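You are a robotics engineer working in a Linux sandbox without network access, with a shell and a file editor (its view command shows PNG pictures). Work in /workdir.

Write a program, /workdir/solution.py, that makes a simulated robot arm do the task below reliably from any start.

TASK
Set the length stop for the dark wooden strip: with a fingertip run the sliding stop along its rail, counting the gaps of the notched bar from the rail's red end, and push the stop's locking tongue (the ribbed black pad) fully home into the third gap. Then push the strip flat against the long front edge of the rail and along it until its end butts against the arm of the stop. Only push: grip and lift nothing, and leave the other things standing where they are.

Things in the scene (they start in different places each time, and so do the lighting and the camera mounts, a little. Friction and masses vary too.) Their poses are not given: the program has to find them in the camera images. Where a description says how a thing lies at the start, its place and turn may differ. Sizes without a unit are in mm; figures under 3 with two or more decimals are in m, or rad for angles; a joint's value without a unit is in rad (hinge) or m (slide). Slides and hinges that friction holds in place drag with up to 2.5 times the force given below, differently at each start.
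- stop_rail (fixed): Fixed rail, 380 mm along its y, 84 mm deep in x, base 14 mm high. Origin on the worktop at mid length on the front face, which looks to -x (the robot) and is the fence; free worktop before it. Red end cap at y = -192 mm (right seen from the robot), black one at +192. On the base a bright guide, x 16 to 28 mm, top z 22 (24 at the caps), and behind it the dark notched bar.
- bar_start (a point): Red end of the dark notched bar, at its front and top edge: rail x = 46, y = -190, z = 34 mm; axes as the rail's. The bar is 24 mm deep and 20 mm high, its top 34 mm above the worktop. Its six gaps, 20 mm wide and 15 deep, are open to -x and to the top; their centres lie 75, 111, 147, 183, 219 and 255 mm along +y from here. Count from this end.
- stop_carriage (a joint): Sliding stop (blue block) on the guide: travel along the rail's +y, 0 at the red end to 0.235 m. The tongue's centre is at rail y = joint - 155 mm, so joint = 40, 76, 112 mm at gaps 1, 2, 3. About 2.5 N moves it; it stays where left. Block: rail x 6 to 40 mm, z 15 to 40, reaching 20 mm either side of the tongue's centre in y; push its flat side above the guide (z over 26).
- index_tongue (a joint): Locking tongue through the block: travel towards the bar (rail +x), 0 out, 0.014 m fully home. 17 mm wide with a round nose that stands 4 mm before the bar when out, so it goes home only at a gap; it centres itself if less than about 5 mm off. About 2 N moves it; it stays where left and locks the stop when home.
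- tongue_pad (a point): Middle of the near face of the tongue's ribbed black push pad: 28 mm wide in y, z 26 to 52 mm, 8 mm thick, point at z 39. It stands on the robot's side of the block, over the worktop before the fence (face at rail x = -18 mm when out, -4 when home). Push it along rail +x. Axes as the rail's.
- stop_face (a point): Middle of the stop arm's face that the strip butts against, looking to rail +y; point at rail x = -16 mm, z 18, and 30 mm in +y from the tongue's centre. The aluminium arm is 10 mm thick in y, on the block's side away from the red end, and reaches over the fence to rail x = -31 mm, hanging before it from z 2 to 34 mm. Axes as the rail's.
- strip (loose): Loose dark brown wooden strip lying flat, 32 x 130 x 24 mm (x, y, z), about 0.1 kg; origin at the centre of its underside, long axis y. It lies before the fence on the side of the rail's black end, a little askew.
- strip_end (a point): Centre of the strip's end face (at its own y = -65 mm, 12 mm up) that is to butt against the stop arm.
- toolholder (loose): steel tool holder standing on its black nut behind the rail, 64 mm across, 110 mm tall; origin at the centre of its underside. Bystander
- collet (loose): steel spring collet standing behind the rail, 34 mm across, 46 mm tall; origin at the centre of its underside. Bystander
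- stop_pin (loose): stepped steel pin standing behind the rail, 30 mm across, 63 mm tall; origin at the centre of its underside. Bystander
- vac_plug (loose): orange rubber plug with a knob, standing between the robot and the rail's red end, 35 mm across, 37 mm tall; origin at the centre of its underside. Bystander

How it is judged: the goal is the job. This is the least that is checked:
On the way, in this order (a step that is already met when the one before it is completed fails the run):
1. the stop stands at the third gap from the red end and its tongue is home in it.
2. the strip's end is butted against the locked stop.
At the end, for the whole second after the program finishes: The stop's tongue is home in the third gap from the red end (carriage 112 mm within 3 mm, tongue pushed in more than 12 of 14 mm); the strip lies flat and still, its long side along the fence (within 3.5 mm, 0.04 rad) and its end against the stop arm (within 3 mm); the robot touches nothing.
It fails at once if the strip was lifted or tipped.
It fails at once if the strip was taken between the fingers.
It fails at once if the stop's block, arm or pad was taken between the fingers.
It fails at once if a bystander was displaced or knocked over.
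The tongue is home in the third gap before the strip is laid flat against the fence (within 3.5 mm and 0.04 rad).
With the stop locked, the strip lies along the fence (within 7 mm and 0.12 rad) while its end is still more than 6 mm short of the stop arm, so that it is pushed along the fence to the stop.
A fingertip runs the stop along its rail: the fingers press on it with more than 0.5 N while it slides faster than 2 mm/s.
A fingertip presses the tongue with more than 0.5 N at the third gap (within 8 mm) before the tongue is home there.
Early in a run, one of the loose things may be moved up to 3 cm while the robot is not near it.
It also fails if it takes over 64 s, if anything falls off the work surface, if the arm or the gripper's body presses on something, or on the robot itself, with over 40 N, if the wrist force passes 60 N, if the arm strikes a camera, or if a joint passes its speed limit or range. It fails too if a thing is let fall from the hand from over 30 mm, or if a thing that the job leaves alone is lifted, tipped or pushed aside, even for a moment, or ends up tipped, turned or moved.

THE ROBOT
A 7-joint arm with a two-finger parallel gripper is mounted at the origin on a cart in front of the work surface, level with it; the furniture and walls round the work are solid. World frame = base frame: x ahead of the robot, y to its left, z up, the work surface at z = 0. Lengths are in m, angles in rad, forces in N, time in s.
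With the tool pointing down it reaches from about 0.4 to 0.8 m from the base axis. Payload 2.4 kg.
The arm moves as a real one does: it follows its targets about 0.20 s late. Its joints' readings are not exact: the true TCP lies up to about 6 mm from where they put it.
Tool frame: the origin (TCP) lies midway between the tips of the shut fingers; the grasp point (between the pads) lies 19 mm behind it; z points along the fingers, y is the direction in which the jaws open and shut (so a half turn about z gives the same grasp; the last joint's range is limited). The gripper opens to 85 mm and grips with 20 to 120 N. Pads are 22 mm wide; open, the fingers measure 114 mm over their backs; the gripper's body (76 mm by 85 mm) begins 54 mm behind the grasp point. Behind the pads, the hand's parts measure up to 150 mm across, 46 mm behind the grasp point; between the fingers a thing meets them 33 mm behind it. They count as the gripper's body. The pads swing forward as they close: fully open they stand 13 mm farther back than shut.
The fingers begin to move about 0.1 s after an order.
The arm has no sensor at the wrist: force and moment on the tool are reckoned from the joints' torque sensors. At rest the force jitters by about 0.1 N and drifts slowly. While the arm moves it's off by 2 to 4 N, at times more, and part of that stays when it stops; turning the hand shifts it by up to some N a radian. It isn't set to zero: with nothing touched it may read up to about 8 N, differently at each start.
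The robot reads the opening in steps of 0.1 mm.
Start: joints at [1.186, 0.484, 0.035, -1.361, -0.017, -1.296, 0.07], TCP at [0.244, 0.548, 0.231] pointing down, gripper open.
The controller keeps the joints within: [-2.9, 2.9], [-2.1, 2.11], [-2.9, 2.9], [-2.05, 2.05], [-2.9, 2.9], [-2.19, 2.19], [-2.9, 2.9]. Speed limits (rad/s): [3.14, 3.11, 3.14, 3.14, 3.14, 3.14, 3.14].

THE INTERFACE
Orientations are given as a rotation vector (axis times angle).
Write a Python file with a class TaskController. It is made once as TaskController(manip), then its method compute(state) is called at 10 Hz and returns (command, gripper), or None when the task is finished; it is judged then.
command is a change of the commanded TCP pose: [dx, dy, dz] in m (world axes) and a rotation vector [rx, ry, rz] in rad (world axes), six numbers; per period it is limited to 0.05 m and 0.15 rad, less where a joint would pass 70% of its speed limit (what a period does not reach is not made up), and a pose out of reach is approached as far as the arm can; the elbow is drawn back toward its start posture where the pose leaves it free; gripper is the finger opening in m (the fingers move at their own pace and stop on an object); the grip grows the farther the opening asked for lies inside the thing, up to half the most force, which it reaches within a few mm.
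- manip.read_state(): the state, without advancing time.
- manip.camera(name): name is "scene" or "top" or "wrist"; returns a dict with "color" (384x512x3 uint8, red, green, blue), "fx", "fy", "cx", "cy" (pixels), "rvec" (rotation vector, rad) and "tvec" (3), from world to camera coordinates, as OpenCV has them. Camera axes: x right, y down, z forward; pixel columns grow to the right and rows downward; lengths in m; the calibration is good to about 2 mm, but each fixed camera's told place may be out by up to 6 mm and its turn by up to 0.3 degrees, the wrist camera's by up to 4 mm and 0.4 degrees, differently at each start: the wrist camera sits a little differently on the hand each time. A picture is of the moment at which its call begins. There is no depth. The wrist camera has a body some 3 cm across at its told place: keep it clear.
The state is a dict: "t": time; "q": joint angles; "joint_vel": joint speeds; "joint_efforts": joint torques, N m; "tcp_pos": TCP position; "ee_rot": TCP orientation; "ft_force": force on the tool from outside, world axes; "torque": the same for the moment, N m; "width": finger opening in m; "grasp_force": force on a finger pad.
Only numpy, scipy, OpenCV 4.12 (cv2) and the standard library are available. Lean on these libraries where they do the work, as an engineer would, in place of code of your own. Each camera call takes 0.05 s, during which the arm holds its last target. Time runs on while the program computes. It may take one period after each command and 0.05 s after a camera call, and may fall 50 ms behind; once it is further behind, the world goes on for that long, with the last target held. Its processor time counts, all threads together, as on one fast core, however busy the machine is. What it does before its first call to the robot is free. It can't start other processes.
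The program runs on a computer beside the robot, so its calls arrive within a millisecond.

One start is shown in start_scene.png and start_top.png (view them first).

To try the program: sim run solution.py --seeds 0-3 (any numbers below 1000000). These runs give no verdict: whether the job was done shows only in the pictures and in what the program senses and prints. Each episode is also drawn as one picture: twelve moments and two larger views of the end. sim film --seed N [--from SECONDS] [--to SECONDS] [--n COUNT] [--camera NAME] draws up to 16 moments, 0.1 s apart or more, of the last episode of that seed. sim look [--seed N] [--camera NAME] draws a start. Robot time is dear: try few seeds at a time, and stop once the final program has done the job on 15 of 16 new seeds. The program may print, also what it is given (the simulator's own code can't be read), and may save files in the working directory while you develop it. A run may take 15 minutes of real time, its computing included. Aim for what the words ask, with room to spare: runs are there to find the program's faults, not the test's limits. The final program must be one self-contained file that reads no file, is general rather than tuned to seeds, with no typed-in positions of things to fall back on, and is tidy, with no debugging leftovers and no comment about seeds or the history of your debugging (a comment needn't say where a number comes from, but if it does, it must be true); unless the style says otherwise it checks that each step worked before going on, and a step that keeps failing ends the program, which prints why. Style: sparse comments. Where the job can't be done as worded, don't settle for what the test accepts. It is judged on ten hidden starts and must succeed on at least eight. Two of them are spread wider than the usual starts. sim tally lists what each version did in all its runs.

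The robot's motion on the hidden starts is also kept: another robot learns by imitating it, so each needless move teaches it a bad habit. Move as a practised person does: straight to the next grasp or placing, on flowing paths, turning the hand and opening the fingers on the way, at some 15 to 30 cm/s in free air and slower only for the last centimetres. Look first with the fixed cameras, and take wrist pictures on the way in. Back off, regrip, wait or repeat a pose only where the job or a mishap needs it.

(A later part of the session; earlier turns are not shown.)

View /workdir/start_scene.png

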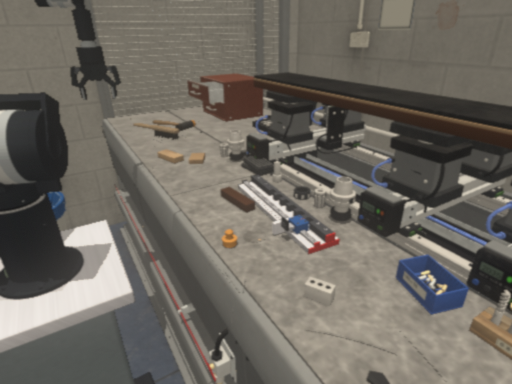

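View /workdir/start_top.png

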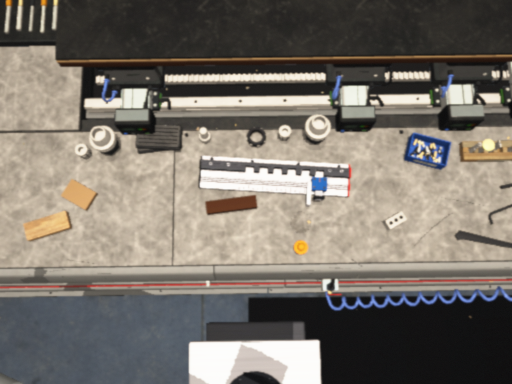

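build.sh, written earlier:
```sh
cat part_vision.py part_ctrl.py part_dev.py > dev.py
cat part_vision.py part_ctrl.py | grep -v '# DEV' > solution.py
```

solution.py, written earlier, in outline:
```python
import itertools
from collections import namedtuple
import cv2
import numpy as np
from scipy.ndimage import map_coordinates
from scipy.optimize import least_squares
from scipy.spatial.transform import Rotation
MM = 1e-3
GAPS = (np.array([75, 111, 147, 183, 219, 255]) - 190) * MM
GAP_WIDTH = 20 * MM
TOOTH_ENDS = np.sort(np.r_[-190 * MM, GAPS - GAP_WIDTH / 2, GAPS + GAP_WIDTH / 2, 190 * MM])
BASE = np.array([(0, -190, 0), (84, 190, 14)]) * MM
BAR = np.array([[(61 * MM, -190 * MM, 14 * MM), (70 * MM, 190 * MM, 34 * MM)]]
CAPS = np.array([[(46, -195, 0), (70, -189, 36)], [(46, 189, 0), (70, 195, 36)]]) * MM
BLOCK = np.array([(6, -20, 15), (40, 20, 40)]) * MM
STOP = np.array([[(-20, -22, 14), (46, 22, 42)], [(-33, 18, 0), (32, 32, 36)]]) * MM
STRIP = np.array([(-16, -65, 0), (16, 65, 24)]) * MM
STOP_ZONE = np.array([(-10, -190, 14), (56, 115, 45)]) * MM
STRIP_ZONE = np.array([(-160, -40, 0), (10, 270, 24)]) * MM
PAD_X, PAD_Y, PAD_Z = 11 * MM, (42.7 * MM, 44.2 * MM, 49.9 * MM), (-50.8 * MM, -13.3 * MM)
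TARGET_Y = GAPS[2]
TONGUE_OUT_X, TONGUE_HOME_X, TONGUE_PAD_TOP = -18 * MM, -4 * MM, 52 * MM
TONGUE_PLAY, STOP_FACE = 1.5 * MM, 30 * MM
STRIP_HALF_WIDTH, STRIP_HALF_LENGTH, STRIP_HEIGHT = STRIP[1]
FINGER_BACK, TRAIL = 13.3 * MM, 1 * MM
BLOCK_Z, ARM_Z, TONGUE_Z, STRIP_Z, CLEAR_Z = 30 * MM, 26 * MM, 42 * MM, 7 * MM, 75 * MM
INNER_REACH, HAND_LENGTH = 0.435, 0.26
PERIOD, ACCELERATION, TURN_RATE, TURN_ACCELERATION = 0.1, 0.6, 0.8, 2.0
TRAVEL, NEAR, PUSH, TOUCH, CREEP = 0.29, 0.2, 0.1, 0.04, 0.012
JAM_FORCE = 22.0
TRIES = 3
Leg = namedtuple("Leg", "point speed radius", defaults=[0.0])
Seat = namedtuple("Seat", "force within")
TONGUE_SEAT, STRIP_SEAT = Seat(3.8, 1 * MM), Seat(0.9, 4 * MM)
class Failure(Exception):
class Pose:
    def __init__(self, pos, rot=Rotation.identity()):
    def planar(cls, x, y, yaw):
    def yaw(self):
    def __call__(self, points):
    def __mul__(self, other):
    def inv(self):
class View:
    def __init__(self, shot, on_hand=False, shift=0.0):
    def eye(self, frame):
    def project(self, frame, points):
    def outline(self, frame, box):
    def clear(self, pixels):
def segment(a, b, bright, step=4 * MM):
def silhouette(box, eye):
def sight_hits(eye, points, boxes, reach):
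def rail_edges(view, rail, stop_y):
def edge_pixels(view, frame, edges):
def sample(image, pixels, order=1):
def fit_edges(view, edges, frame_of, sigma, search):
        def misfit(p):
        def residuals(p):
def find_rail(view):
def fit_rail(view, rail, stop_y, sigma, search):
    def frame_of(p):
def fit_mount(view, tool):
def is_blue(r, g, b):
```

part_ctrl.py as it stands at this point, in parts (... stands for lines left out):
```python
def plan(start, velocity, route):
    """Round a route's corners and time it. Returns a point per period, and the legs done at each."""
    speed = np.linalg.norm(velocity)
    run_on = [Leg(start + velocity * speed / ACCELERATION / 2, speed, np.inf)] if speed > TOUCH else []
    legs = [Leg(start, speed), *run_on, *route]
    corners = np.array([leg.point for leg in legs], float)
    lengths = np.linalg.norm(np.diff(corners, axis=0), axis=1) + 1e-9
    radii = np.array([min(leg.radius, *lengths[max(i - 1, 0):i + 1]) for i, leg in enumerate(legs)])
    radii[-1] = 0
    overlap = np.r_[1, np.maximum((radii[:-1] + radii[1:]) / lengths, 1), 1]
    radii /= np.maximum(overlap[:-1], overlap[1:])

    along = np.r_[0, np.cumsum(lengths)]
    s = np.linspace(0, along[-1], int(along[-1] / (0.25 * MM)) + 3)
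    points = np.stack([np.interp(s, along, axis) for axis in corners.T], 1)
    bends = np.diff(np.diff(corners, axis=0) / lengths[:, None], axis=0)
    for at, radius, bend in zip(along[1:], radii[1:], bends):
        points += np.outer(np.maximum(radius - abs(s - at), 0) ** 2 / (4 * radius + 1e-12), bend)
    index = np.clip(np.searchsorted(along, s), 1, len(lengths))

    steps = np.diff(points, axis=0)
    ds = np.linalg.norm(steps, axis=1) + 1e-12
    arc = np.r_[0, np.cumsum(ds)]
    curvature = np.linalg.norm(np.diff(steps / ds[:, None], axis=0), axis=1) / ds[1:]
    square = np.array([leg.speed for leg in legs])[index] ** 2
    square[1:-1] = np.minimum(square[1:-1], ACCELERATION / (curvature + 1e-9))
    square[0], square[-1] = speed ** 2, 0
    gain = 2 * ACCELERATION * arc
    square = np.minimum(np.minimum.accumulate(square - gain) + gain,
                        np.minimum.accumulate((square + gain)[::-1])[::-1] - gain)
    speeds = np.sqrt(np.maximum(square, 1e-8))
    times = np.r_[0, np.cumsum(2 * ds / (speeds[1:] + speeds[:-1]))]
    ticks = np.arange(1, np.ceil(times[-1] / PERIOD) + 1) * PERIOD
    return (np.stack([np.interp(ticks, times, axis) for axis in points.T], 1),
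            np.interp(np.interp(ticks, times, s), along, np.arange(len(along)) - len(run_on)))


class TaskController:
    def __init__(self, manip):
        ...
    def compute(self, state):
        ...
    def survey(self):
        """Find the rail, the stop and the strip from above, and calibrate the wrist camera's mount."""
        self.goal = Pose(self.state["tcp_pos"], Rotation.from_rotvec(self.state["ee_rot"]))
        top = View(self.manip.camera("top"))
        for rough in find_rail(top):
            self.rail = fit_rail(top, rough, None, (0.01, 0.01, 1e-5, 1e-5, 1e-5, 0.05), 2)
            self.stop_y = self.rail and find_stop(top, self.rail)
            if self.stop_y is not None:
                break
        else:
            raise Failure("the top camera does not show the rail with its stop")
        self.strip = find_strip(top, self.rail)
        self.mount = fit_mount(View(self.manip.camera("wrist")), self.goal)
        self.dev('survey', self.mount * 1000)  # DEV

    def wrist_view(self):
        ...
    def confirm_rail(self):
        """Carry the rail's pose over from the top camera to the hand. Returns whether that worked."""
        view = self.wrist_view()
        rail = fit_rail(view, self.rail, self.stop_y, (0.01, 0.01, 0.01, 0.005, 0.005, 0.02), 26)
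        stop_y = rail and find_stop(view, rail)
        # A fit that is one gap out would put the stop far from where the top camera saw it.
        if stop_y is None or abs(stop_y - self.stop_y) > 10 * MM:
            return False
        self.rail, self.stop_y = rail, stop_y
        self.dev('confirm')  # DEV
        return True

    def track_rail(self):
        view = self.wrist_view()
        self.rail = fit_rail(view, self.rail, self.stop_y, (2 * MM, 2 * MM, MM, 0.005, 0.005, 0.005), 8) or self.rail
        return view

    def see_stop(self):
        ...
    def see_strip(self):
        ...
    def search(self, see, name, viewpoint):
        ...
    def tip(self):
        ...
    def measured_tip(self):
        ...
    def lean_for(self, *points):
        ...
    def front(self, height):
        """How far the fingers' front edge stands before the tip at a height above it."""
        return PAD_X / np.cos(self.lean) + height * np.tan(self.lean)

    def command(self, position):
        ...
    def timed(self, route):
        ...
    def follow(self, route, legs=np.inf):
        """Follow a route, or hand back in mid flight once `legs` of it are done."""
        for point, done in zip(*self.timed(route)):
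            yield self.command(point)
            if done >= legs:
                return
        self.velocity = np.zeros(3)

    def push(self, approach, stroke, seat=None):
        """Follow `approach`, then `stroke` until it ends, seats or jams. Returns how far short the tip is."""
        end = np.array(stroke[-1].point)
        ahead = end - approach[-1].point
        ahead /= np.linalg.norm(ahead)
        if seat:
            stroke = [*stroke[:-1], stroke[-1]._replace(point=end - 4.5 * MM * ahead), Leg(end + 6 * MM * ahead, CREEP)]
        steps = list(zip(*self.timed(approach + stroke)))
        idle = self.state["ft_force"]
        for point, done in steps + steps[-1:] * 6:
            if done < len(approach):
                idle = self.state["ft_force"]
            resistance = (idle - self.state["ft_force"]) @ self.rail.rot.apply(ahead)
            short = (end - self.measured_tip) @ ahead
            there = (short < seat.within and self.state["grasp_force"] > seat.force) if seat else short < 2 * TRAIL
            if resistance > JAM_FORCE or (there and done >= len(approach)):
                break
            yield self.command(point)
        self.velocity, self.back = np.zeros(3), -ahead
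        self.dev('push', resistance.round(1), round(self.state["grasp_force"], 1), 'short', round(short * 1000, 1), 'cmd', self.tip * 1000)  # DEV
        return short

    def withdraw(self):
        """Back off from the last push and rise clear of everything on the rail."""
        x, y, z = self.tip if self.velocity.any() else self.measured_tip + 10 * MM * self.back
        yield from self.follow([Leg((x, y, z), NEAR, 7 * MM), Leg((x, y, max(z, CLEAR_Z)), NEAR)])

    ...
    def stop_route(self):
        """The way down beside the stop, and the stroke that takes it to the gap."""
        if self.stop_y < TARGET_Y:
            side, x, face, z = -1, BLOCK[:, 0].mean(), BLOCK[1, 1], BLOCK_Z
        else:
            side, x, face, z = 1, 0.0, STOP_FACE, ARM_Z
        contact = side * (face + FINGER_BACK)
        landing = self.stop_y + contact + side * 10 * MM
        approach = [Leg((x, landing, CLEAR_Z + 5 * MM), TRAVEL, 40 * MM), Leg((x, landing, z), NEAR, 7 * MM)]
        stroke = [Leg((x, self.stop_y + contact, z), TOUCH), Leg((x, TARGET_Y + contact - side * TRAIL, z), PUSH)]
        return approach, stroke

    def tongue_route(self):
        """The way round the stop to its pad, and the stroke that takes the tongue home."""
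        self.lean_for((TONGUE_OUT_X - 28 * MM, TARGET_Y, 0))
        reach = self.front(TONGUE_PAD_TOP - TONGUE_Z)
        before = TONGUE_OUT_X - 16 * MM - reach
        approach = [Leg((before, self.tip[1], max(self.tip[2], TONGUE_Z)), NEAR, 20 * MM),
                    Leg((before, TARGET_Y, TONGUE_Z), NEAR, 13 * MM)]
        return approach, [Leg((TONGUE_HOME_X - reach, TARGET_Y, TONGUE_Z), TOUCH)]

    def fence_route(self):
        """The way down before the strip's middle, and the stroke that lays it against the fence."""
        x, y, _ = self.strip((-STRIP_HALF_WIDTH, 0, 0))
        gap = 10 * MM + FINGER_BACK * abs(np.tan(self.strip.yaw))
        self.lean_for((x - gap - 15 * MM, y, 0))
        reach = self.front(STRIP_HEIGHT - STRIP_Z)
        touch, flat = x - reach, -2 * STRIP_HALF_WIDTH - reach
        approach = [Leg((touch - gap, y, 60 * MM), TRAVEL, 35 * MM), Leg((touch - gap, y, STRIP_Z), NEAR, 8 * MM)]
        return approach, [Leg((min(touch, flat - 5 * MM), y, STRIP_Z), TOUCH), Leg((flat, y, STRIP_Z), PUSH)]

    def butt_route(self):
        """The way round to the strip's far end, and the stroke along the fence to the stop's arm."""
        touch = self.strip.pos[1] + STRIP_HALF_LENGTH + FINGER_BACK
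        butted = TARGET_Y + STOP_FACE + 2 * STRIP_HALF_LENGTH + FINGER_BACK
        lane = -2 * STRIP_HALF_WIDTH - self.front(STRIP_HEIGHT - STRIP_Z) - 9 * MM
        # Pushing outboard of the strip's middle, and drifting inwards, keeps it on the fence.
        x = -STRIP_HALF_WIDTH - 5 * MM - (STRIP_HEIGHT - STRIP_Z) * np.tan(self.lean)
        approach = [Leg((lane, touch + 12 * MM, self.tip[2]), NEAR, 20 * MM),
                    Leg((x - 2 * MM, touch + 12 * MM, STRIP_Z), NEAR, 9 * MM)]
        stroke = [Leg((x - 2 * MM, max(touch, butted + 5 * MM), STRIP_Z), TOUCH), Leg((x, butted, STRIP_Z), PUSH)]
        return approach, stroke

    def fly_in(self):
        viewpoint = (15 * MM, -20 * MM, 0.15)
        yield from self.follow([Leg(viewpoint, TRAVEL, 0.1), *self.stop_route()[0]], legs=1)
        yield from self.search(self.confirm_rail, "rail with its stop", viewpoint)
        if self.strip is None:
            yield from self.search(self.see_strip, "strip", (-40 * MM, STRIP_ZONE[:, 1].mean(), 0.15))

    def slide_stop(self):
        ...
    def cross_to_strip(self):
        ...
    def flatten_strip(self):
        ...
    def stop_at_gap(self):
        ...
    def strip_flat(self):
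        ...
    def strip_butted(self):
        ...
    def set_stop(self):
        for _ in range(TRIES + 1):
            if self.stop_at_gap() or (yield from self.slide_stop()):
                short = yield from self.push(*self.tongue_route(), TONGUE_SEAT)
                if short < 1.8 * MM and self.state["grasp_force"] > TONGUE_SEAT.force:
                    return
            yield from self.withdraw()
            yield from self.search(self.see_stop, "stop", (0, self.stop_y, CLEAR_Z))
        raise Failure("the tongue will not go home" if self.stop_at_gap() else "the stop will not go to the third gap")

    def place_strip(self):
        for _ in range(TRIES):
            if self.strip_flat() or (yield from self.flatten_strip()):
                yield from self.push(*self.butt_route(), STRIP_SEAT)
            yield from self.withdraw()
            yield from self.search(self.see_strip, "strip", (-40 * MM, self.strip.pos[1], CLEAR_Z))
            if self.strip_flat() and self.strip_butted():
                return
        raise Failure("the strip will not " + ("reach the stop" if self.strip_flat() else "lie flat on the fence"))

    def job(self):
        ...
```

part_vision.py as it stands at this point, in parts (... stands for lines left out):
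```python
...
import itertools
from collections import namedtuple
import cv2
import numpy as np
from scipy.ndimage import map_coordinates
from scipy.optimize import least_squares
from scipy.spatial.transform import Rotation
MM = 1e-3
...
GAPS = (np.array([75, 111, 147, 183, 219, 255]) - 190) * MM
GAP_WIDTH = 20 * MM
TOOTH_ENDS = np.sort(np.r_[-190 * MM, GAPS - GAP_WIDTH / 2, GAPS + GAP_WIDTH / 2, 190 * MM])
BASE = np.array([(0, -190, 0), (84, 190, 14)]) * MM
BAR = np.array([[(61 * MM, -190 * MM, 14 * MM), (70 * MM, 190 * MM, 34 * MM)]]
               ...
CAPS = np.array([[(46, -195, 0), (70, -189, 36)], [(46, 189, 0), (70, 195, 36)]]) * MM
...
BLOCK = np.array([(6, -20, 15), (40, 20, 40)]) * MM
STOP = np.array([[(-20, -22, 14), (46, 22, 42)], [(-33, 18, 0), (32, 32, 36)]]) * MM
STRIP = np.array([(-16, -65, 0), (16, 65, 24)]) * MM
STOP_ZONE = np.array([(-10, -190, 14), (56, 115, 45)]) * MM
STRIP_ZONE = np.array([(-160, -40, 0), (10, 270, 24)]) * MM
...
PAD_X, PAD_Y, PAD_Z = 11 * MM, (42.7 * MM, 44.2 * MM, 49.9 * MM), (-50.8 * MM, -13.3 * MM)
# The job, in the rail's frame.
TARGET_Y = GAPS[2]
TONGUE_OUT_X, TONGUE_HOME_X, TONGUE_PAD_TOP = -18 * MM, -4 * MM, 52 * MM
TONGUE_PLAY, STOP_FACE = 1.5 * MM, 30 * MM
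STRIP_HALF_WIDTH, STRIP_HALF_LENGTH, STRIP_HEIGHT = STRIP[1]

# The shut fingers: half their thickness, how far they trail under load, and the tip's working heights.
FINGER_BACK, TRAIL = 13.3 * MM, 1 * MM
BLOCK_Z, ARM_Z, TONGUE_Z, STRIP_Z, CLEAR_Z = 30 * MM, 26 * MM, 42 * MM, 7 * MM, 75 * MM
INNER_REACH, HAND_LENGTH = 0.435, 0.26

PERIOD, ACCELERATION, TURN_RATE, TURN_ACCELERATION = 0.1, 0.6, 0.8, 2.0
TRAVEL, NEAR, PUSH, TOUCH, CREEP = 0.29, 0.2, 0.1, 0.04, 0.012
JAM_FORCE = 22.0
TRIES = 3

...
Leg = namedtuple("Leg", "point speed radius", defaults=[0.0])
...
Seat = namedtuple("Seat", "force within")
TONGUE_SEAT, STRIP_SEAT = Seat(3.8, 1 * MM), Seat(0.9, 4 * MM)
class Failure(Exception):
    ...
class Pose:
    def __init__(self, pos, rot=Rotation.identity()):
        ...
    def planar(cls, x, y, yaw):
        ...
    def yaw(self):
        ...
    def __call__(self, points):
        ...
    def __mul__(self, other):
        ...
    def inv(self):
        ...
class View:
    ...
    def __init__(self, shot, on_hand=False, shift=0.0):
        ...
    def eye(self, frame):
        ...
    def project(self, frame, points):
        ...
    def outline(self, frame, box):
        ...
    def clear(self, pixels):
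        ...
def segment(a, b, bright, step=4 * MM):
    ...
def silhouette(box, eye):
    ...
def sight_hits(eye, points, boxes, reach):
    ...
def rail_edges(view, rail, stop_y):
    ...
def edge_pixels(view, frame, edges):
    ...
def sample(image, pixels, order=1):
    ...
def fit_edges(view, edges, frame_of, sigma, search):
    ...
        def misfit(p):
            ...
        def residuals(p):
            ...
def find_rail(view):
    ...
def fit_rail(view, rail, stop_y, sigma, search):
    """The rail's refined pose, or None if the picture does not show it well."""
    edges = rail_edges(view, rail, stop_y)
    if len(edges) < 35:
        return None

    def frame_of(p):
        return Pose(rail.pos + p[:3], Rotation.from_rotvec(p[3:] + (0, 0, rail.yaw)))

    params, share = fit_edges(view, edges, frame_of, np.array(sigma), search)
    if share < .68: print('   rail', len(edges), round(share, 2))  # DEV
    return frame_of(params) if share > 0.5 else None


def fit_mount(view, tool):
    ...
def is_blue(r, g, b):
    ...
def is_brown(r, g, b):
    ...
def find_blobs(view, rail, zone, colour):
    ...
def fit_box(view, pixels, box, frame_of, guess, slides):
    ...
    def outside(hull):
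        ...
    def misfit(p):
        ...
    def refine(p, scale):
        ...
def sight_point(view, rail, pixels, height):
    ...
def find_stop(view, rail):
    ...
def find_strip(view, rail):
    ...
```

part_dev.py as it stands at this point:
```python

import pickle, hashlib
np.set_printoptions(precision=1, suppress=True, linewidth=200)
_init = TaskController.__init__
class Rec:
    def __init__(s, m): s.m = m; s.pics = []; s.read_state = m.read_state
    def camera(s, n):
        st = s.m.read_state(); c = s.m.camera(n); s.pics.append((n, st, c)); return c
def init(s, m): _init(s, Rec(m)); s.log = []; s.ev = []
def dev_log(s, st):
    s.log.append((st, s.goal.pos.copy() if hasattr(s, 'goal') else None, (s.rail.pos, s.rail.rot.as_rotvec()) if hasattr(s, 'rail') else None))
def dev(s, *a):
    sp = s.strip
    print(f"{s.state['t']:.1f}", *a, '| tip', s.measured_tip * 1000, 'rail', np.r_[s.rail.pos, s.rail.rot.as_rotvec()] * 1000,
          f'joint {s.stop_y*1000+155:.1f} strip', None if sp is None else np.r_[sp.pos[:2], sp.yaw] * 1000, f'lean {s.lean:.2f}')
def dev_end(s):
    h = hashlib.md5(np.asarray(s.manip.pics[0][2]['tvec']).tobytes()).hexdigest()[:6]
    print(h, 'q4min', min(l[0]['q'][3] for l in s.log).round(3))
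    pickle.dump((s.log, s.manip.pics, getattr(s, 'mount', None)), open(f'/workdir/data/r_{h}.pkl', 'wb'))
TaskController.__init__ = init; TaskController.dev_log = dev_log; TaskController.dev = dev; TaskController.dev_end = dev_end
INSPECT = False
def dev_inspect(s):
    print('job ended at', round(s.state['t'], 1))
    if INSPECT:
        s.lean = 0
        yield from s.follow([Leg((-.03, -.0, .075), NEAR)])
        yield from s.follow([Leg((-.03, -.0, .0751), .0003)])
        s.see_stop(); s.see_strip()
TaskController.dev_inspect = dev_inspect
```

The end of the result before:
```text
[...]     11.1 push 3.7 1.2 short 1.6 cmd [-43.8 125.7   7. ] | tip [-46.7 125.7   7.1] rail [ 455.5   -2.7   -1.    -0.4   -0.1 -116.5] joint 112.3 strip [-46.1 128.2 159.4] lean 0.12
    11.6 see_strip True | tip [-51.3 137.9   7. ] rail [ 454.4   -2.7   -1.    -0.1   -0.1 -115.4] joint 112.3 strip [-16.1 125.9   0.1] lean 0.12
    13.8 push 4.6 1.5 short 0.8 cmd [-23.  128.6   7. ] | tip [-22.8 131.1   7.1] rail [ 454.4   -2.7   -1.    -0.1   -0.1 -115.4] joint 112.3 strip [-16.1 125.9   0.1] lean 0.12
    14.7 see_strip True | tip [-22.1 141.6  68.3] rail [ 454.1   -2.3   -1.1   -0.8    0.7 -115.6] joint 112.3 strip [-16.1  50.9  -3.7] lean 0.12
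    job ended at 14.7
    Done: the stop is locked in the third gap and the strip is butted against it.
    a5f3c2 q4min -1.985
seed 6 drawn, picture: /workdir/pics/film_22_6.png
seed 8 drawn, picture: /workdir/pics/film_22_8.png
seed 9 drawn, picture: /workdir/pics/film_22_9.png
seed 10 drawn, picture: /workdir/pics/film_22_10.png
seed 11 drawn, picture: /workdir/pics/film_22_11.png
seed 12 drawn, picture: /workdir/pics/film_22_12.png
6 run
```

```bash
cd /workdir; cat > t6.py <<'E'
import pickle,sys
from solution import *
ims=[]
for a in sys.argv[1:]:
    h,i=a.split(':');log,pics,m=pickle.load(open(f'data/r_{h}.pkl','rb'))
    n,s,c=pics[int(i)]
    r=[l[2] for l in log if l[0]['t']>s['t']+1e-6][0]; r=Pose(r[0],Rotation.from_rotvec(r[1]))
    v=View(c,True,m); y=find_stop(v,r)
    im=cv2.resize(c['color'][:300],None,fx=2,fy=2,interpolation=cv2.INTER_CUBIC)
    for p in v.project(r,rail_edges(v,r,y)[:,0]): cv2.circle(im,tuple((p*2+.5).round().astype(int)),1,(0,255,0),-1)
    if y: cv2.polylines(im,[(v.outline(r*Pose((0,y,0)),BLOCK)*2+.5).round().astype('i4')],True,(255,255,0))
    ims.append(im)
cv2.imwrite('pics/z.png',np.vstack([np.hstack(ims[i:i+2]) for i in range(0,len(ims),2)])[...,::-1])
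E
python3 t6.py 03076d:2 03076d:3 03076d:4 03076d:8 a7ba6d:4 760883:4
```

View /workdir/pics/z.png

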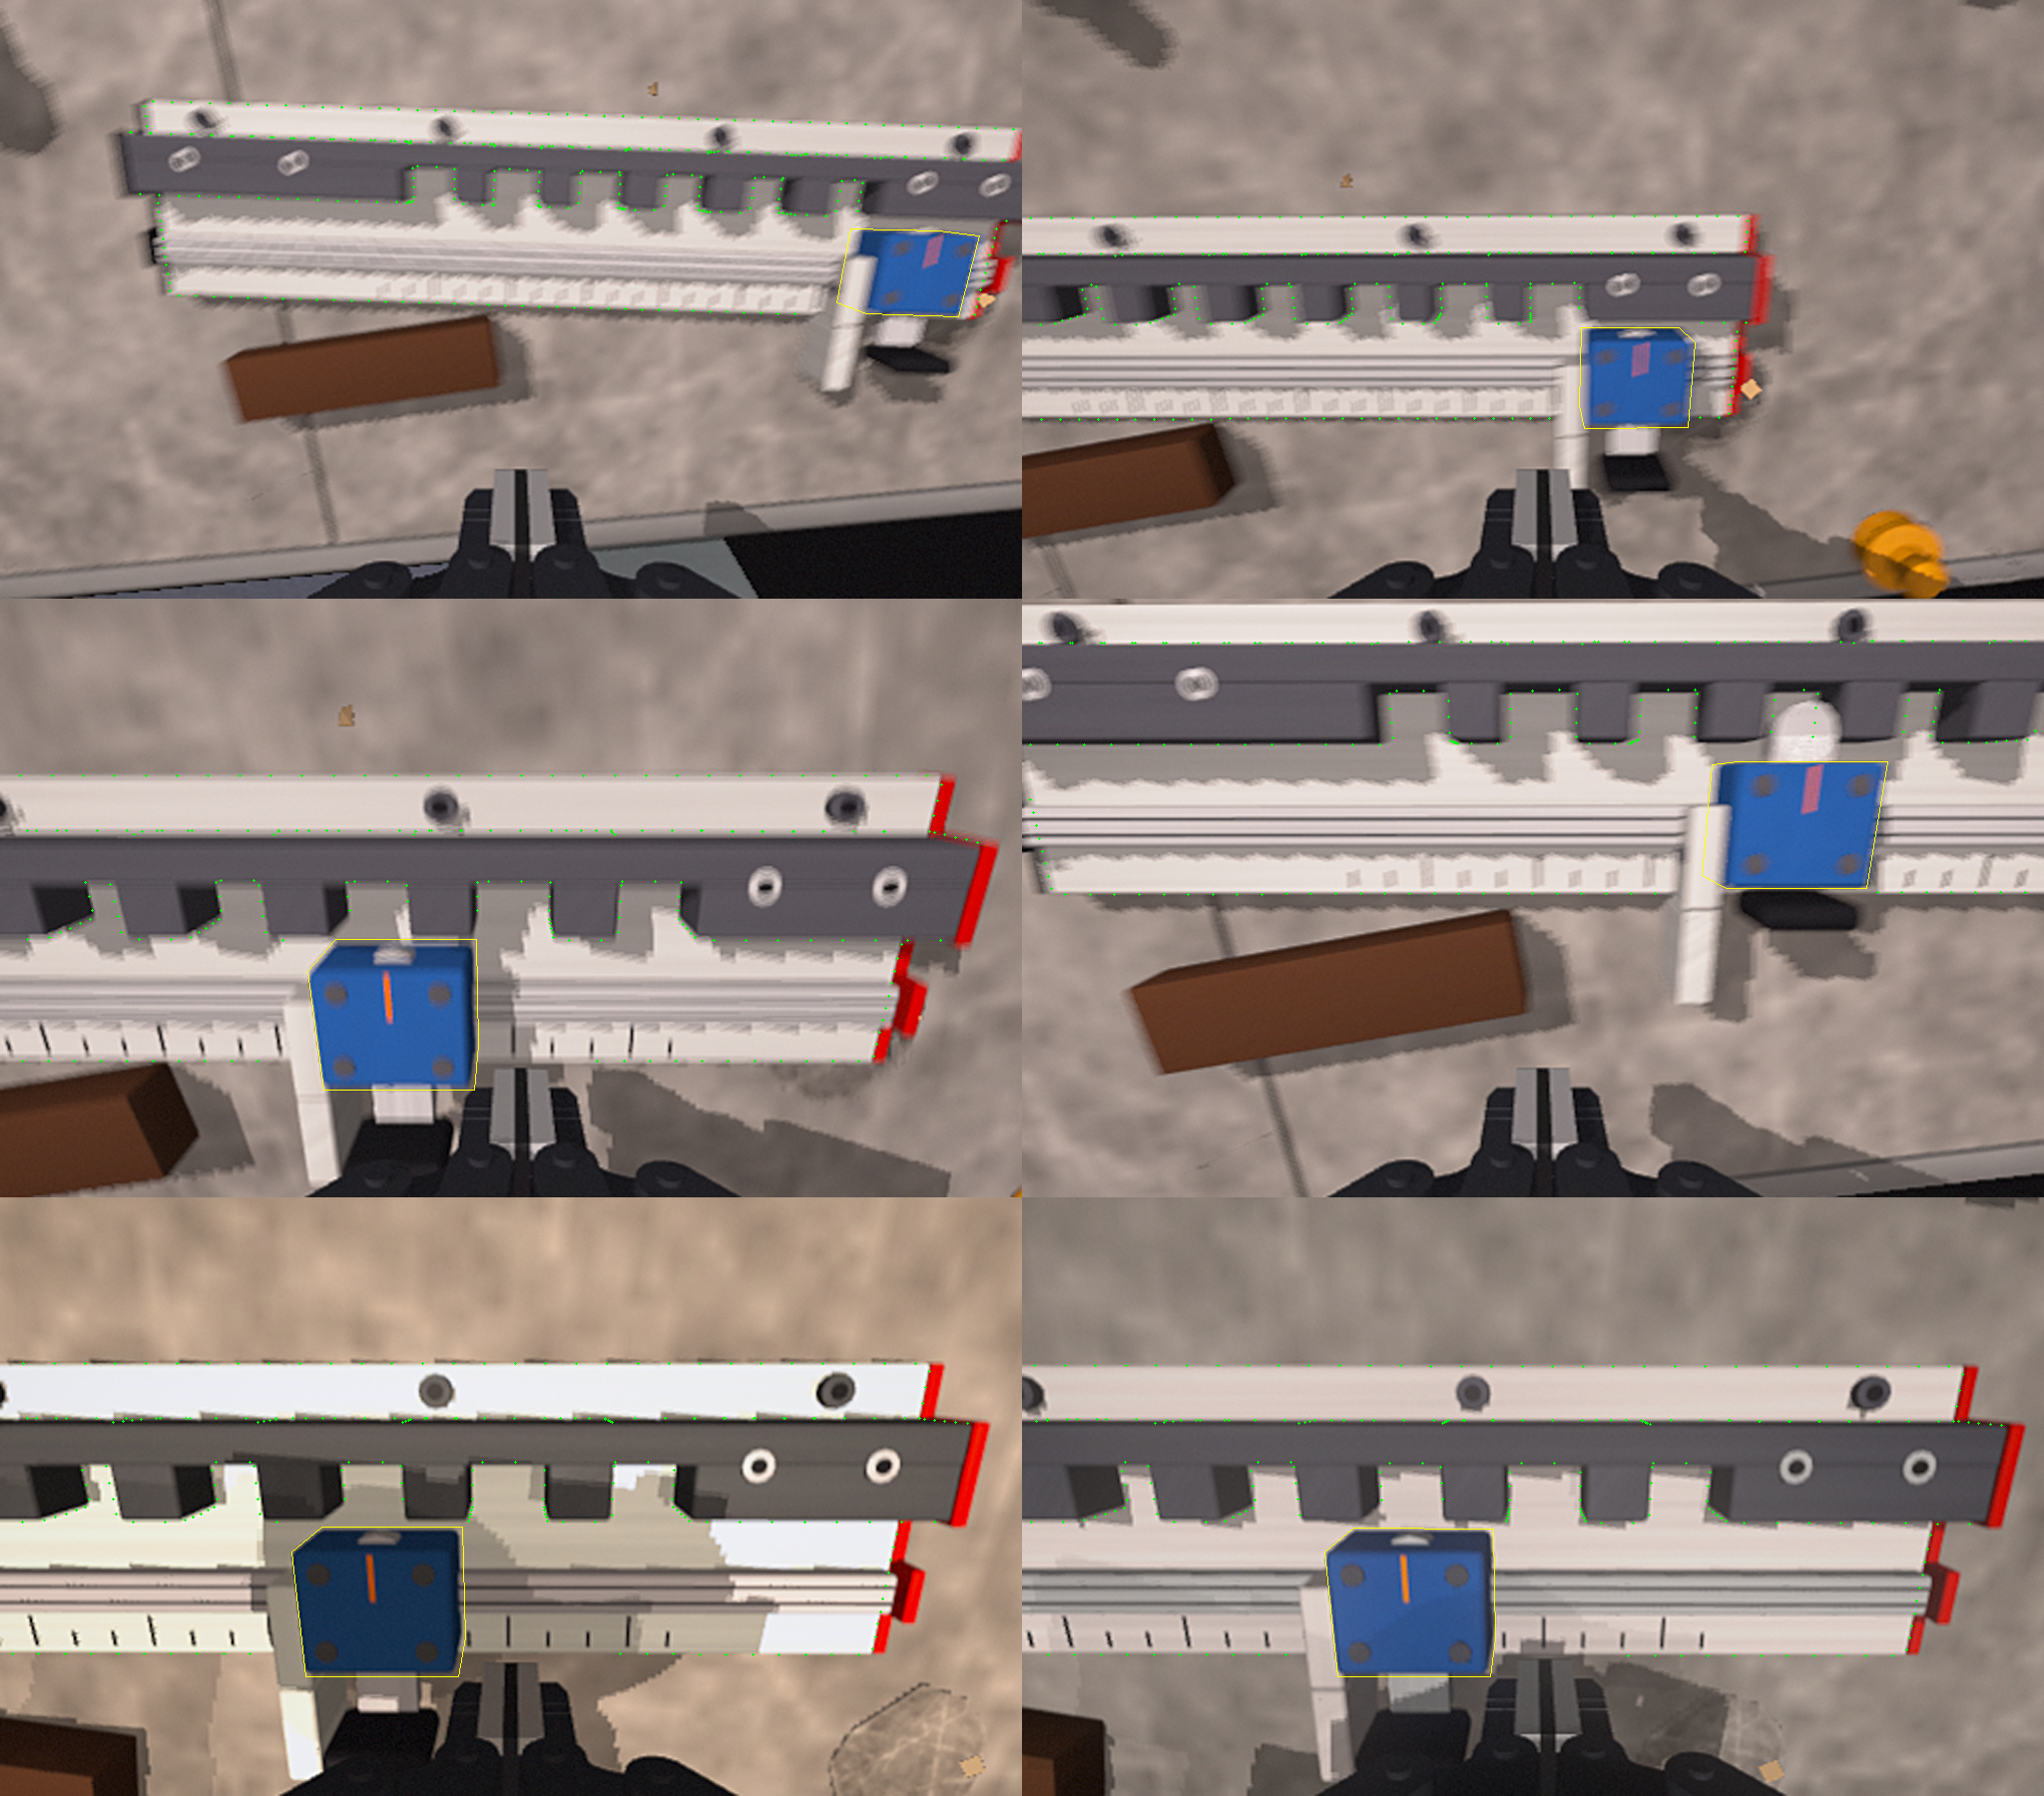

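```bash
cd /workdir; cat > part_ctrl2.py <<'E'
    # Moving; all routes are in the rail's frame

    @property
    def tip(self):
        """The fingertip as commanded."""
        return self.rail.inv()(self.goal.pos)

    @property
    def measured_tip(self):
        return self.rail.inv()(self.state["tcp_pos"])

    def lean_for(self, point):
        """Tip the hand's top away from the base as far as it takes to reach a point close to it."""
        self.lean = np.clip((INNER_REACH - np.linalg.norm(self.rail(point)[:2])) / HAND_LENGTH, 0, MAX_LEAN)

    def front(self, height):
        """How far the fingers' front edge stands before the tip at a height above it."""
        return PAD_X / np.cos(self.lean) + height * np.tan(self.lean)

    def command(self, point):
        """One period's command: go to `point`, turn on towards the working orientation, fingers shut."""
        wanted = Rotation.from_euler("xyz", (np.pi, self.lean, self.rail.yaw))
        turn = (wanted * self.goal.rot.inv()).as_rotvec()
        angle = np.linalg.norm(turn)
        self.turn_rate = min(self.turn_rate + TURN_ACCELERATION * PERIOD, TURN_RATE,
                             np.sqrt(TURN_ACCELERATION * angle), angle / PERIOD)
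        turn *= self.turn_rate * PERIOD / (angle + 1e-12)
        step = self.rail(point) - self.goal.pos
        self.velocity = (point - self.tip) / PERIOD
        self.goal = Pose(self.goal.pos + step, Rotation.from_rotvec(turn) * self.goal.rot)
        return np.r_[step, turn], 0.0

    def follow(self, route, legs=np.inf):
        """Follow a route, or hand back in mid flight once `legs` of it are done."""
        for point, done in plan(self.tip, self.velocity, route):
            yield self.command(point)
            if done >= legs:
                return
        self.velocity = np.zeros(3)

    def push(self, approach, stroke, seat=None, check=None):
        """Follow `approach`, then `stroke` until it ends, seats or jams. Returns how far short the tip is.

        `check` is called between the two, where the hand is slow and a picture sharp, and may call it off."""
        end = np.array(stroke[-1].point)
        ahead = end - approach[-1].point
        ahead /= np.linalg.norm(ahead)
        if seat:
            stroke = [*stroke[:-1], stroke[-1]._replace(point=end - 4.5 * MM * ahead),
                      Leg(end + 6 * MM * ahead, CREEP)]
        steps = plan(self.tip, self.velocity, approach + stroke)
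        first = sum(done < len(approach) for _, done in steps) + 1
        for point, _ in steps[:first]:
            yield self.command(point)

        idle, short = self.state["ft_force"], np.inf
        if check is None or check():
            for point, _ in steps[first:] + steps[-1:] * SETTLE_PERIODS:
                yield self.command(point)
                resistance = (idle - self.state["ft_force"]) @ self.rail.rot.apply(ahead)
                short = (end - self.measured_tip) @ ahead
                there = (short < seat.within and self.state["grasp_force"] > seat.force) if seat else short < 2 * MM
                if there or resistance > JAM_FORCE:
                    break
            self.dev('push', resistance.round(1), round(self.state["grasp_force"], 1), 'short', round(short * 1000, 1), 'cmd', self.tip * 1000)  # DEV
        self.velocity, self.back = np.zeros(3), -ahead
        return short

    def withdraw(self):
        """Back off from the last push and rise clear of everything on the rail."""
        x, y, z = self.tip if self.velocity.any() else self.measured_tip + 10 * MM * self.back
        yield from self.follow([Leg((x, y, z), NEAR, 7 * MM), Leg((x, y, max(z, CLEAR_Z)), NEAR)])

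    # The job

    def fly_in(self):
        viewpoint = (15 * MM, -20 * MM, 0.15)
        yield from self.follow([Leg(viewpoint, TRAVEL, 0.1), *self.stop_route()[0]], legs=1)
        yield from self.search(self.confirm_rail, "rail with its stop", viewpoint)
        if self.strip is None:
            yield from self.search(self.see_strip, "strip", (-40 * MM, STRIP_ZONE[:, 1].mean(), 0.15))

    def stop_route(self):
        """The way down beside the stop, and the stroke that takes it to the gap."""
        if self.stop_y < TARGET_Y:
            side, x, face, z = -1, BLOCK[:, 0].mean(), BLOCK[1, 1], BLOCK_Z
        else:
            side, x, face, z = 1, 0.0, STOP_FACE, ARM_Z
        contact = side * (face + FINGER_BACK)
        landing = self.stop_y + contact + side * 11 * MM
        approach = [Leg((x, landing, CLEAR_Z + 5 * MM), TRAVEL, 40 * MM), Leg((x, landing, z), NEAR, 7 * MM)]
        stroke = [Leg((x, self.stop_y + contact, z), TOUCH), Leg((x, TARGET_Y + contact - side * TRAIL, z), PUSH)]
        return approach, stroke

    def tongue_route(self):
        """The way round the stop to its pad, and the stroke that takes the tongue home."""
        self.lean_for((TONGUE_OUT_X - 28 * MM, TARGET_Y, 0))
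        reach = self.front(TONGUE_PAD_TOP - TONGUE_Z)
        before = TONGUE_OUT_X - 16 * MM - reach
        x, y, z = self.tip
        approach = []
        if z < TONGUE_Z:
            y, z = y + 6 * MM * self.back[1], TONGUE_Z + 3 * MM
            approach.append(Leg((x - 10 * MM, y, z), NEAR, 15 * MM))
        approach += [Leg((before, y, z), NEAR, 20 * MM), Leg((before, TARGET_Y, TONGUE_Z), NEAR, 13 * MM)]
        return approach, [Leg((TONGUE_HOME_X - reach, TARGET_Y, TONGUE_Z), TOUCH)]

    def stop_at_gap(self):
        return abs(self.stop_y - TARGET_Y) < 3.5 * MM

    def set_stop(self):
        for _ in range(TRIES):
            if not self.stop_at_gap():
                yield from self.push(*self.stop_route(), check=self.track_rail)
            short = yield from self.push(*self.tongue_route(), TONGUE_SEAT,
                                         check=lambda: self.see_stop() and self.stop_at_gap())
            if short < 1.8 * MM and self.state["grasp_force"] > TONGUE_SEAT.force:
                return
            yield from self.withdraw()
            yield from self.search(self.see_stop, "stop", (-20 * MM, TARGET_Y, CLEAR_Z))
        raise Failure("the tongue will not go home" if self.stop_at_gap() else "the stop will not go to the third gap")

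    def cross_to_strip(self):
        viewpoint = self.strip.pos + (-20 * MM, -45 * MM, CLEAR_Z + 5 * MM)
        route = [Leg(self.measured_tip + 14 * MM * self.back, NEAR, 11 * MM), Leg(viewpoint, TRAVEL, 30 * MM)]
        yield from self.follow(route + self.fence_route()[0], legs=1.95)
        yield from self.search(self.see_strip, "strip", viewpoint)

    def fence_route(self):
        """The way down before the strip's middle, and the stroke that lays it against the fence."""
        x, y, _ = self.strip((-STRIP_HALF_WIDTH, 0, 0))
        gap = 10 * MM + FINGER_BACK * abs(np.tan(self.strip.yaw))
        self.lean_for((x - gap - 15 * MM, y, 0))
        reach = self.front(STRIP_HEIGHT - STRIP_Z)
        touch, flat = x - reach, -2 * STRIP_HALF_WIDTH - reach
        approach = [Leg((touch - gap, y, 60 * MM), TRAVEL, 35 * MM), Leg((touch - gap, y, STRIP_Z), NEAR, 8 * MM)]
        return approach, [Leg((min(touch, flat - 5 * MM), y, STRIP_Z), TOUCH), Leg((flat, y, STRIP_Z), PUSH)]

    def butt_route(self):
        """The way round to the strip's far end, and the stroke along the fence to the stop's arm."""
        touch = self.strip.pos[1] + STRIP_HALF_LENGTH + FINGER_BACK
        butted = TARGET_Y + STOP_FACE + 2 * STRIP_HALF_LENGTH + FINGER_BACK
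        lane = -2 * STRIP_HALF_WIDTH - self.front(STRIP_HEIGHT - STRIP_Z) - 9 * MM
        # Pushing outboard of the strip's middle, and drifting inwards, keeps it on the fence.
        x = -STRIP_HALF_WIDTH - 5 * MM - (STRIP_HEIGHT - STRIP_Z) * np.tan(self.lean)
        approach = [Leg((lane, touch + 12 * MM, self.tip[2]), NEAR, 20 * MM),
                    Leg((x - 2 * MM, touch + 12 * MM, STRIP_Z), NEAR, 9 * MM)]
        stroke = [Leg((x - 2 * MM, max(touch, butted + 5 * MM), STRIP_Z), TOUCH), Leg((x, butted, STRIP_Z), PUSH)]
        return approach, stroke

    def flatten_strip(self):
        """Push the strip to the fence and set off along it. Returns whether it lies flat."""
        yield from self.push(*self.fence_route(), STRIP_SEAT)
        approach, _ = self.butt_route()
        off = Leg((approach[0].point[0], *self.tip[1:]), NEAR, 7 * MM)
        yield from self.follow([off, *approach], legs=1.3)
        return self.see_strip() and self.strip_flat()

    def strip_flat(self):
        return abs(self.strip.pos[0] + STRIP_HALF_WIDTH) + STRIP_HALF_LENGTH * abs(self.strip.yaw) < 2 * MM

    def strip_butted(self):
        return abs(self.strip.pos[1] - STRIP_HALF_LENGTH - TARGET_Y - STOP_FACE) < TONGUE_PLAY + 1.5 * MM

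    def place_strip(self):
        for _ in range(TRIES):
            if self.strip_flat() or (yield from self.flatten_strip()):
                yield from self.push(*self.butt_route(), STRIP_SEAT)
            yield from self.withdraw()
            yield from self.search(self.see_strip, "strip", (-40 * MM, self.strip.pos[1], CLEAR_Z))
            if self.strip_flat() and self.strip_butted():
                return
        raise Failure("the strip will not " + ("reach the stop" if self.strip_flat() else "lie flat on the fence"))

    def job(self):
        self.survey()
        yield from self.fly_in()
        yield from self.set_stop()
        yield from self.cross_to_strip()
        yield from self.place_strip()
        yield from self.dev_inspect()  # DEV
E
python3 - <<'E'
def rep(a,b):
    global s
    assert s.count(a)==1,(s.count(a),a)
    s=s.replace(a,b)
s=open('part_ctrl.py').read()
s=s[:s.index("    # Moving")]+open('part_ctrl2.py').read()
rep('''    return (np.stack([np.interp(ticks, times, axis) for axis in points.T], 1),
            np.interp(np.interp(ticks, times, s), along, np.arange(len(along)) - len(run_on)))''','''    done = np.interp(np.interp(ticks, times, s), along, np.arange(len(along)) - len(run_on))
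    return list(zip(np.stack([np.interp(ticks, times, axis) for axis in points.T], 1), done))''')
rep("Returns a point per period, and the legs done at each.","Returns a point and the legs done for each period.")
rep('''        view = self.wrist_view()
        self.rail = fit_rail(view, self.rail, self.stop_y, (2 * MM, 2 * MM, MM, 0.005, 0.005, 0.005), 8) or self.rail
        return view
''','''        """Refresh the rail's pose from a wrist picture, which is returned."""
        view = self.wrist_view()
        sigma = (2 * MM, 3 * MM, MM, 0.005, 0.005, 0.005)
        self.rail = fit_rail(view, self.rail, self.stop_y, sigma, 14) or self.rail
        self.dev('track')  # DEV
        return view
''')
open('part_ctrl.py','w').write(s)
s=open('part_vision.py').read()
rep("13.3 * MM, 1 * MM","13.3 * MM, 1.6 * MM")
rep("INNER_REACH, HAND_LENGTH = 0.435, 0.26","INNER_REACH, HAND_LENGTH, MAX_LEAN = 0.435, 0.26, 0.4")
rep("TRIES = 3","SETTLE_PERIODS, TRIES = 6, 3")
rep("Seat(3.8,","Seat(4.0,")
rep("share > 0.5 else","share > 0.45 else")
open('part_vision.py','w').write(s)
E
rm part_ctrl2.py
sed -i "s/^def dev(s, \*a):/def dev(s, *a):\n    if a[0] == 'track' and s.state['t'] > 5.5: return/" part_dev.py
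sh build.sh; sim run dev.py --seeds 8,11,13,14 | cut -c1-210
```

```text
seed 8: ran (14.92 s, 0.12 s of it while the program computed)
  peaks (forces smoothed over 0.04 s; joint_speed as a share of its limit): {'wrist_N': 16.37, 'joint_speed': 0.2}
  printed:
    0.0 survey [-0.3  0.7 -1.1] | tip [-187.1  468.6  231.2] rail [469.7  96.9  -0.    0.   -0.   84.1] joint 47.8 strip [ -43.8  117.8 -150.9] lean 0.00
    2.3 confirm | tip [ -8.9  30.3 155.7] rail [471.3  93.2   0.1  -1.   -0.2  65.1] joint 49.8 strip [ -43.8  117.8 -150.9] lean 0.00
    3.4 track | tip [  21.  -151.9   45.3] rail [473.   96.   -0.2   0.5   0.5  65. ] joint 49.8 strip [ -43.8  117.8 -150.9] lean 0.00
    4.7 push 4.6 3.9 short 1.9 cmd [ 23.  -74.7  30. ] | tip [ 22.4 -76.6  30.3] rail [473.   96.   -0.2   0.5   0.5  65. ] joint 49.8 strip [ -43.8  117.8 -150.9] lean 0.00
    5.7 see_stop True | tip [-41.2 -56.2  44.1] rail [471.9  94.8  -0.9  -0.9  -0.2  65.5] joint 112.2 strip [ -43.8  117.8 -150.9] lean 0.01
    7.1 push 9.1 5.0 short 0.2 cmd [-10.5 -43.   42. ] | tip [-15.3 -42.8  41.9] rail [471.9  94.8  -0.9  -0.9  -0.2  65.5] joint 112.2 strip [ -43.8  117.8 -150.9] lean 0.01
    8.0 see_strip True | tip [-49.2  34.8  67.3] rail [470.6  95.3  -0.8   0.2   0.1  65.5] joint 112.2 strip [ -43.4  116.2 -156.2] lean 0.01
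    9.9 push 4.0 1.5 short 1.4 cmd [-41.6 118.7   7. ] | tip [-44.7 118.7   7. ] rail [470.6  95.3  -0.8   0.2   0.1  65.5] joint 112.2 strip [ -43.4  116.2 -156.2] lean 0.02
    10.4 see_strip True | tip [-50.2 131.3   6.8] rail [469.6  95.1  -0.6  -0.3   0.   66. ] joint 112.2 strip [-15.9 119.3  -3.1] lean 0.02
    12.7 push 3.2 2.5 short 0.2 cmd [-21.2 127.9   7. ] | tip [-21.1 130.5   7.1] rail [469.6  95.1  -0.6  -0.3   0.   66. ] joint 112.2 strip [-15.9 119.3  -3.1] lean 0.02
    13.6 see_strip True | tip [-20.3 141.6  68.1] rail [469.2  94.8  -0.7  -1.    0.2  66.2] joint 112.2 strip [-16.4  50.9  -7.3] lean 0.02
    job ended at 13.6
    Done: the stop is locked in the third gap and the strip is butted against it.
    a7ba6d q4min -1.994
seed 11: ran (15.56 s, 0.16 s of it while the program computed)
  peaks (forces smoothed over 0.04 s; joint_speed as a share of its limit): {'wrist_N': 18.15, 'joint_speed': 0.21}
  printed:
    0.0 survey [2.2 2.2 1.6] | tip [-275.6  454.7  231.2] rail [ 453.1   59.3   -0.     0.    -0.  -140.6] joint 8.2 strip [-33.8  98.1 191.6] lean 0.00
    2.5 confirm | tip [-25.3  27.  155.4] rail [ 462.4   51.7    0.2   -0.1   -1.6 -159.9] joint 11.9 strip [-33.8  98.1 191.6] lean 0.00
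       rail 101 0.56
    3.6 track | tip [  21.4 -190.7   43.4] rail [ 464.4   55.6    0.     0.1    0.3 -159.5] joint 11.9 strip [-33.8  98.1 191.6] lean 0.00
    5.5 push 4.8 4.4 short 1.4 cmd [ 23.  -74.7  30. ] | tip [ 22.4 -76.1  30. ] rail [ 464.4   55.6    0.     0.1    0.3 -159.5] joint 11.9 strip [-33.8  98.1 191.6] lean 0.00
       rail 156 0.62
    6.5 see_stop True | tip [-41.6 -59.4  44.1] rail [ 463.    56.8   -0.3   -0.7   -0.2 -159.5] joint 111.1 strip [-33.8  98.1 191.6] lean 0.09
    7.8 push 9.8 4.8 short -0.1 cmd [-11.4 -43.   42. ] | tip [-15.8 -42.6  42. ] rail [ 463.    56.8   -0.3   -0.7   -0.2 -159.5] joint 111.1 strip [-33.8  98.1 191.6] lean 0.09
    8.7 see_strip True | tip [-45.7  30.   69.3] rail [ 461.9   56.6   -0.8   -0.9   -0.4 -159.3] joint 111.1 strip [-33.9  99.  176.8] lean 0.00
    10.6 push 2.4 1.4 short 0.6 cmd [-40.9  96.2   7. ] | tip [-43.7  96.3   7.1] rail [ 461.9   56.6   -0.8   -0.9   -0.4 -159.3] joint 111.1 strip [-33.9  99.  176.8] lean 0.01
    11.1 see_strip True | tip [-50.9 106.7   6.6] rail [ 461.8   57.9   -0.5   -0.    -0.1 -159.2] joint 111.1 strip [-15.9  95.5  -2.7] lean 0.01
    13.3 push 4.4 1.9 short -1.9 cmd [-20.9 125.    7. ] | tip [-21.  128.4   7.1] rail [ 461.8   57.9   -0.5   -0.    -0.1 -159.2] joint 111.1 strip [-15.9  95.5  -2.7] lean 0.01
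    14.2 see_strip True | tip [-20.3 140.7  67.1] rail [ 461.1   56.7   -0.3   -0.1   -0.4 -159.1] joint 111.1 strip [-16.6  50.   -2.1] lean 0.01
    job ended at 14.2
    Done: the stop is locked in the third gap and the strip is butted against it.
    03076d q4min -1.974
seed 13: ran (15.65 s, 0.15 s of it while the program computed)
  peaks (forces smoothed over 0.04 s; joint_speed as a share of its limit): {'wrist_N': 15.84, 'joint_speed': 0.22}
  printed:
    0.0 survey [ 3.1  0.2 -2. ] | tip [-323.   573.9  231.2] rail [524.1 -47.9   0.   -0.   -0.  -73.2] joint 3.9 strip [-35.3 127.3 160.1] lean 0.00
    3.0 confirm | tip [ -3.7  10.4 151.7] rail [520.5 -54.9  -0.8  -1.7   0.  -88.7] joint 4.3 strip [-35.3 127.3 160.1] lean 0.00
    4.0 track | tip [  22.3 -193.7   51.6] rail [521.9 -54.1  -1.1   0.5   0.3 -89.5] joint 4.3 strip [-35.3 127.3 160.1] lean 0.00
    5.8 push 3.6 1.8 short 0.7 cmd [ 23.  -74.7  30. ] | tip [ 22.9 -75.4  30.2] rail [521.9 -54.1  -1.1   0.5   0.3 -89.5] joint 4.3 strip [-35.3 127.3 160.1] lean 0.00
    6.8 see_stop True | tip [-41.1 -56.9  43.8] rail [520.7 -54.6  -1.4   0.2  -0.  -89.6] joint 113.6 strip [-35.3 127.3 160.1] lean 0.00
    8.0 push 7.4 4.5 short 0.6 cmd [-11.6 -43.   42. ] | tip [-15.6 -42.8  41.9] rail [520.7 -54.6  -1.4   0.2  -0.  -89.6] joint 113.6 strip [-35.3 127.3 160.1] lean 0.00
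    8.9 see_strip True | tip [-43.2  38.   66.8] rail [519.8 -54.6  -1.5  -0.5  -0.4 -90.1] joint 113.6 strip [-33.8 125.4 163.4] lean 0.00
    10.8 push 5.7 2.4 short 1.7 cmd [-41.4 122.8   7. ] | tip [-44.7 122.8   7. ] rail [519.8 -54.6  -1.5  -0.5  -0.4 -90.1] joint 113.6 strip [-33.8 125.4 163.4] lean 0.00
    11.2 see_strip True | tip [-49.9 135.5   6.2] rail [518.8 -54.4  -1.2   0.9  -0.1 -89.3] joint 113.6 strip [-16.6 123.    1.5] lean 0.00
    13.4 push 3.5 1.9 short 2.2 cmd [-21.  129.5   7. ] | tip [-20.9 132.5   7. ] rail [518.8 -54.4  -1.2   0.9  -0.1 -89.3] joint 113.6 strip [-16.6 123.    1.5] lean 0.00
    14.3 see_strip True | tip [-20.1 142.8  67.8] rail [518.5 -54.4  -1.   -0.1  -0.  -89.9] joint 113.6 strip [-16.2  52.2   1.7] lean 0.00
    job ended at 14.3
    Done: the stop is locked in the third gap and the strip is butted against it.
    05bb51 q4min -1.948
seed 14: ran (15.16 s, 0.16 s of it while the program computed)
  peaks (forces smoothed over 0.04 s; joint_speed as a share of its limit): {'wrist_N': 16.17, 'joint_speed': 0.2}
  printed:
    0.0 survey [ 2.   1.4 -0.5] | tip [-168.3  503.6  231.2] rail [467.1  66.4  -0.    0.   -0.  111.4] joint 35.0 strip [-40.8 132.3  -8.5] lean 0.00
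    2.5 confirm | tip [ -5.8  35.6 155.9] rail [470.1  56.   -0.8  -0.1   0.   90. ] joint 36.0 strip [-40.8 132.3  -8.5] lean 0.00
    3.5 track | tip [  21.3 -162.2   49.1] rail [471.7  56.4  -1.1   0.4   0.3  89.8] joint 36.0 strip [-40.8 132.3  -8.5] lean 0.00
    4.9 push 1.7 1.2 short 1.5 cmd [ 23.  -74.7  30. ] | tip [ 23.3 -76.2  29.9] rail [471.7  56.4  -1.1   0.4   0.3  89.8] joint 36.0 strip [-40.8 132.3  -8.5] lean 0.00
    5.9 see_stop True | tip [-41.8 -56.6  43.4] rail [471.1  55.5  -1.1  -0.6   0.1  90.2] joint 113.3 strip [-40.8 132.3  -8.5] lean 0.02
    7.2 push 12.4 5.4 short 0.4 cmd [-10.6 -43.   42. ] | tip [-15.6 -42.8  41.9] rail [471.1  55.5  -1.1  -0.6   0.1  90.2] joint 113.3 strip [-40.8 132.3  -8.5] lean 0.02
    8.2 see_strip True | tip [-51.2  58.2  71.2] rail [470.   55.4  -1.    0.2  -0.3  90.2] joint 113.3 strip [-40.6 133.1 -11.9] lean 0.06
    10.1 push 4.8 1.4 short 1.5 cmd [-42.6 133.2   7. ] | tip [-45.7 133.2   7.1] rail [470.   55.4  -1.    0.2  -0.3  90.2] joint 113.3 strip [-40.6 133.1 -11.9] lean 0.07
    10.6 see_strip True | tip [-50.8 145.2   6.9] rail [469.   55.2  -1.    0.1  -0.2  90.6] joint 113.3 strip [-16.  133.6  -4.2] lean 0.07
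    12.9 push 4.4 1.4 short 0.8 cmd [-22.1 128.3   7. ] | tip [-22.  131.1   7.1] rail [469.   55.2  -1.    0.1  -0.2  90.6] joint 113.3 strip [-16.  133.6  -4.2] lean 0.07
    13.8 see_strip True | tip [-21.4 141.6  68.2] rail [468.9  55.5  -1.2  -0.4   0.3  90.7] joint 113.3 strip [-16.2  50.6  -2.9] lean 0.07
    job ended at 13.8
    Done: the stop is locked in the third gap and the strip is butted against it.
    dd0773 q4min -1.994
seed 8 drawn, picture: /workdir/pics/film_26_8.png
seed 11 drawn, picture: /workdir/pics/film_26_11.png
seed 13 drawn, picture: /workdir/pics/film_26_13.png
seed 14 drawn, picture: /workdir/pics/film_26_14.png
4 run
```

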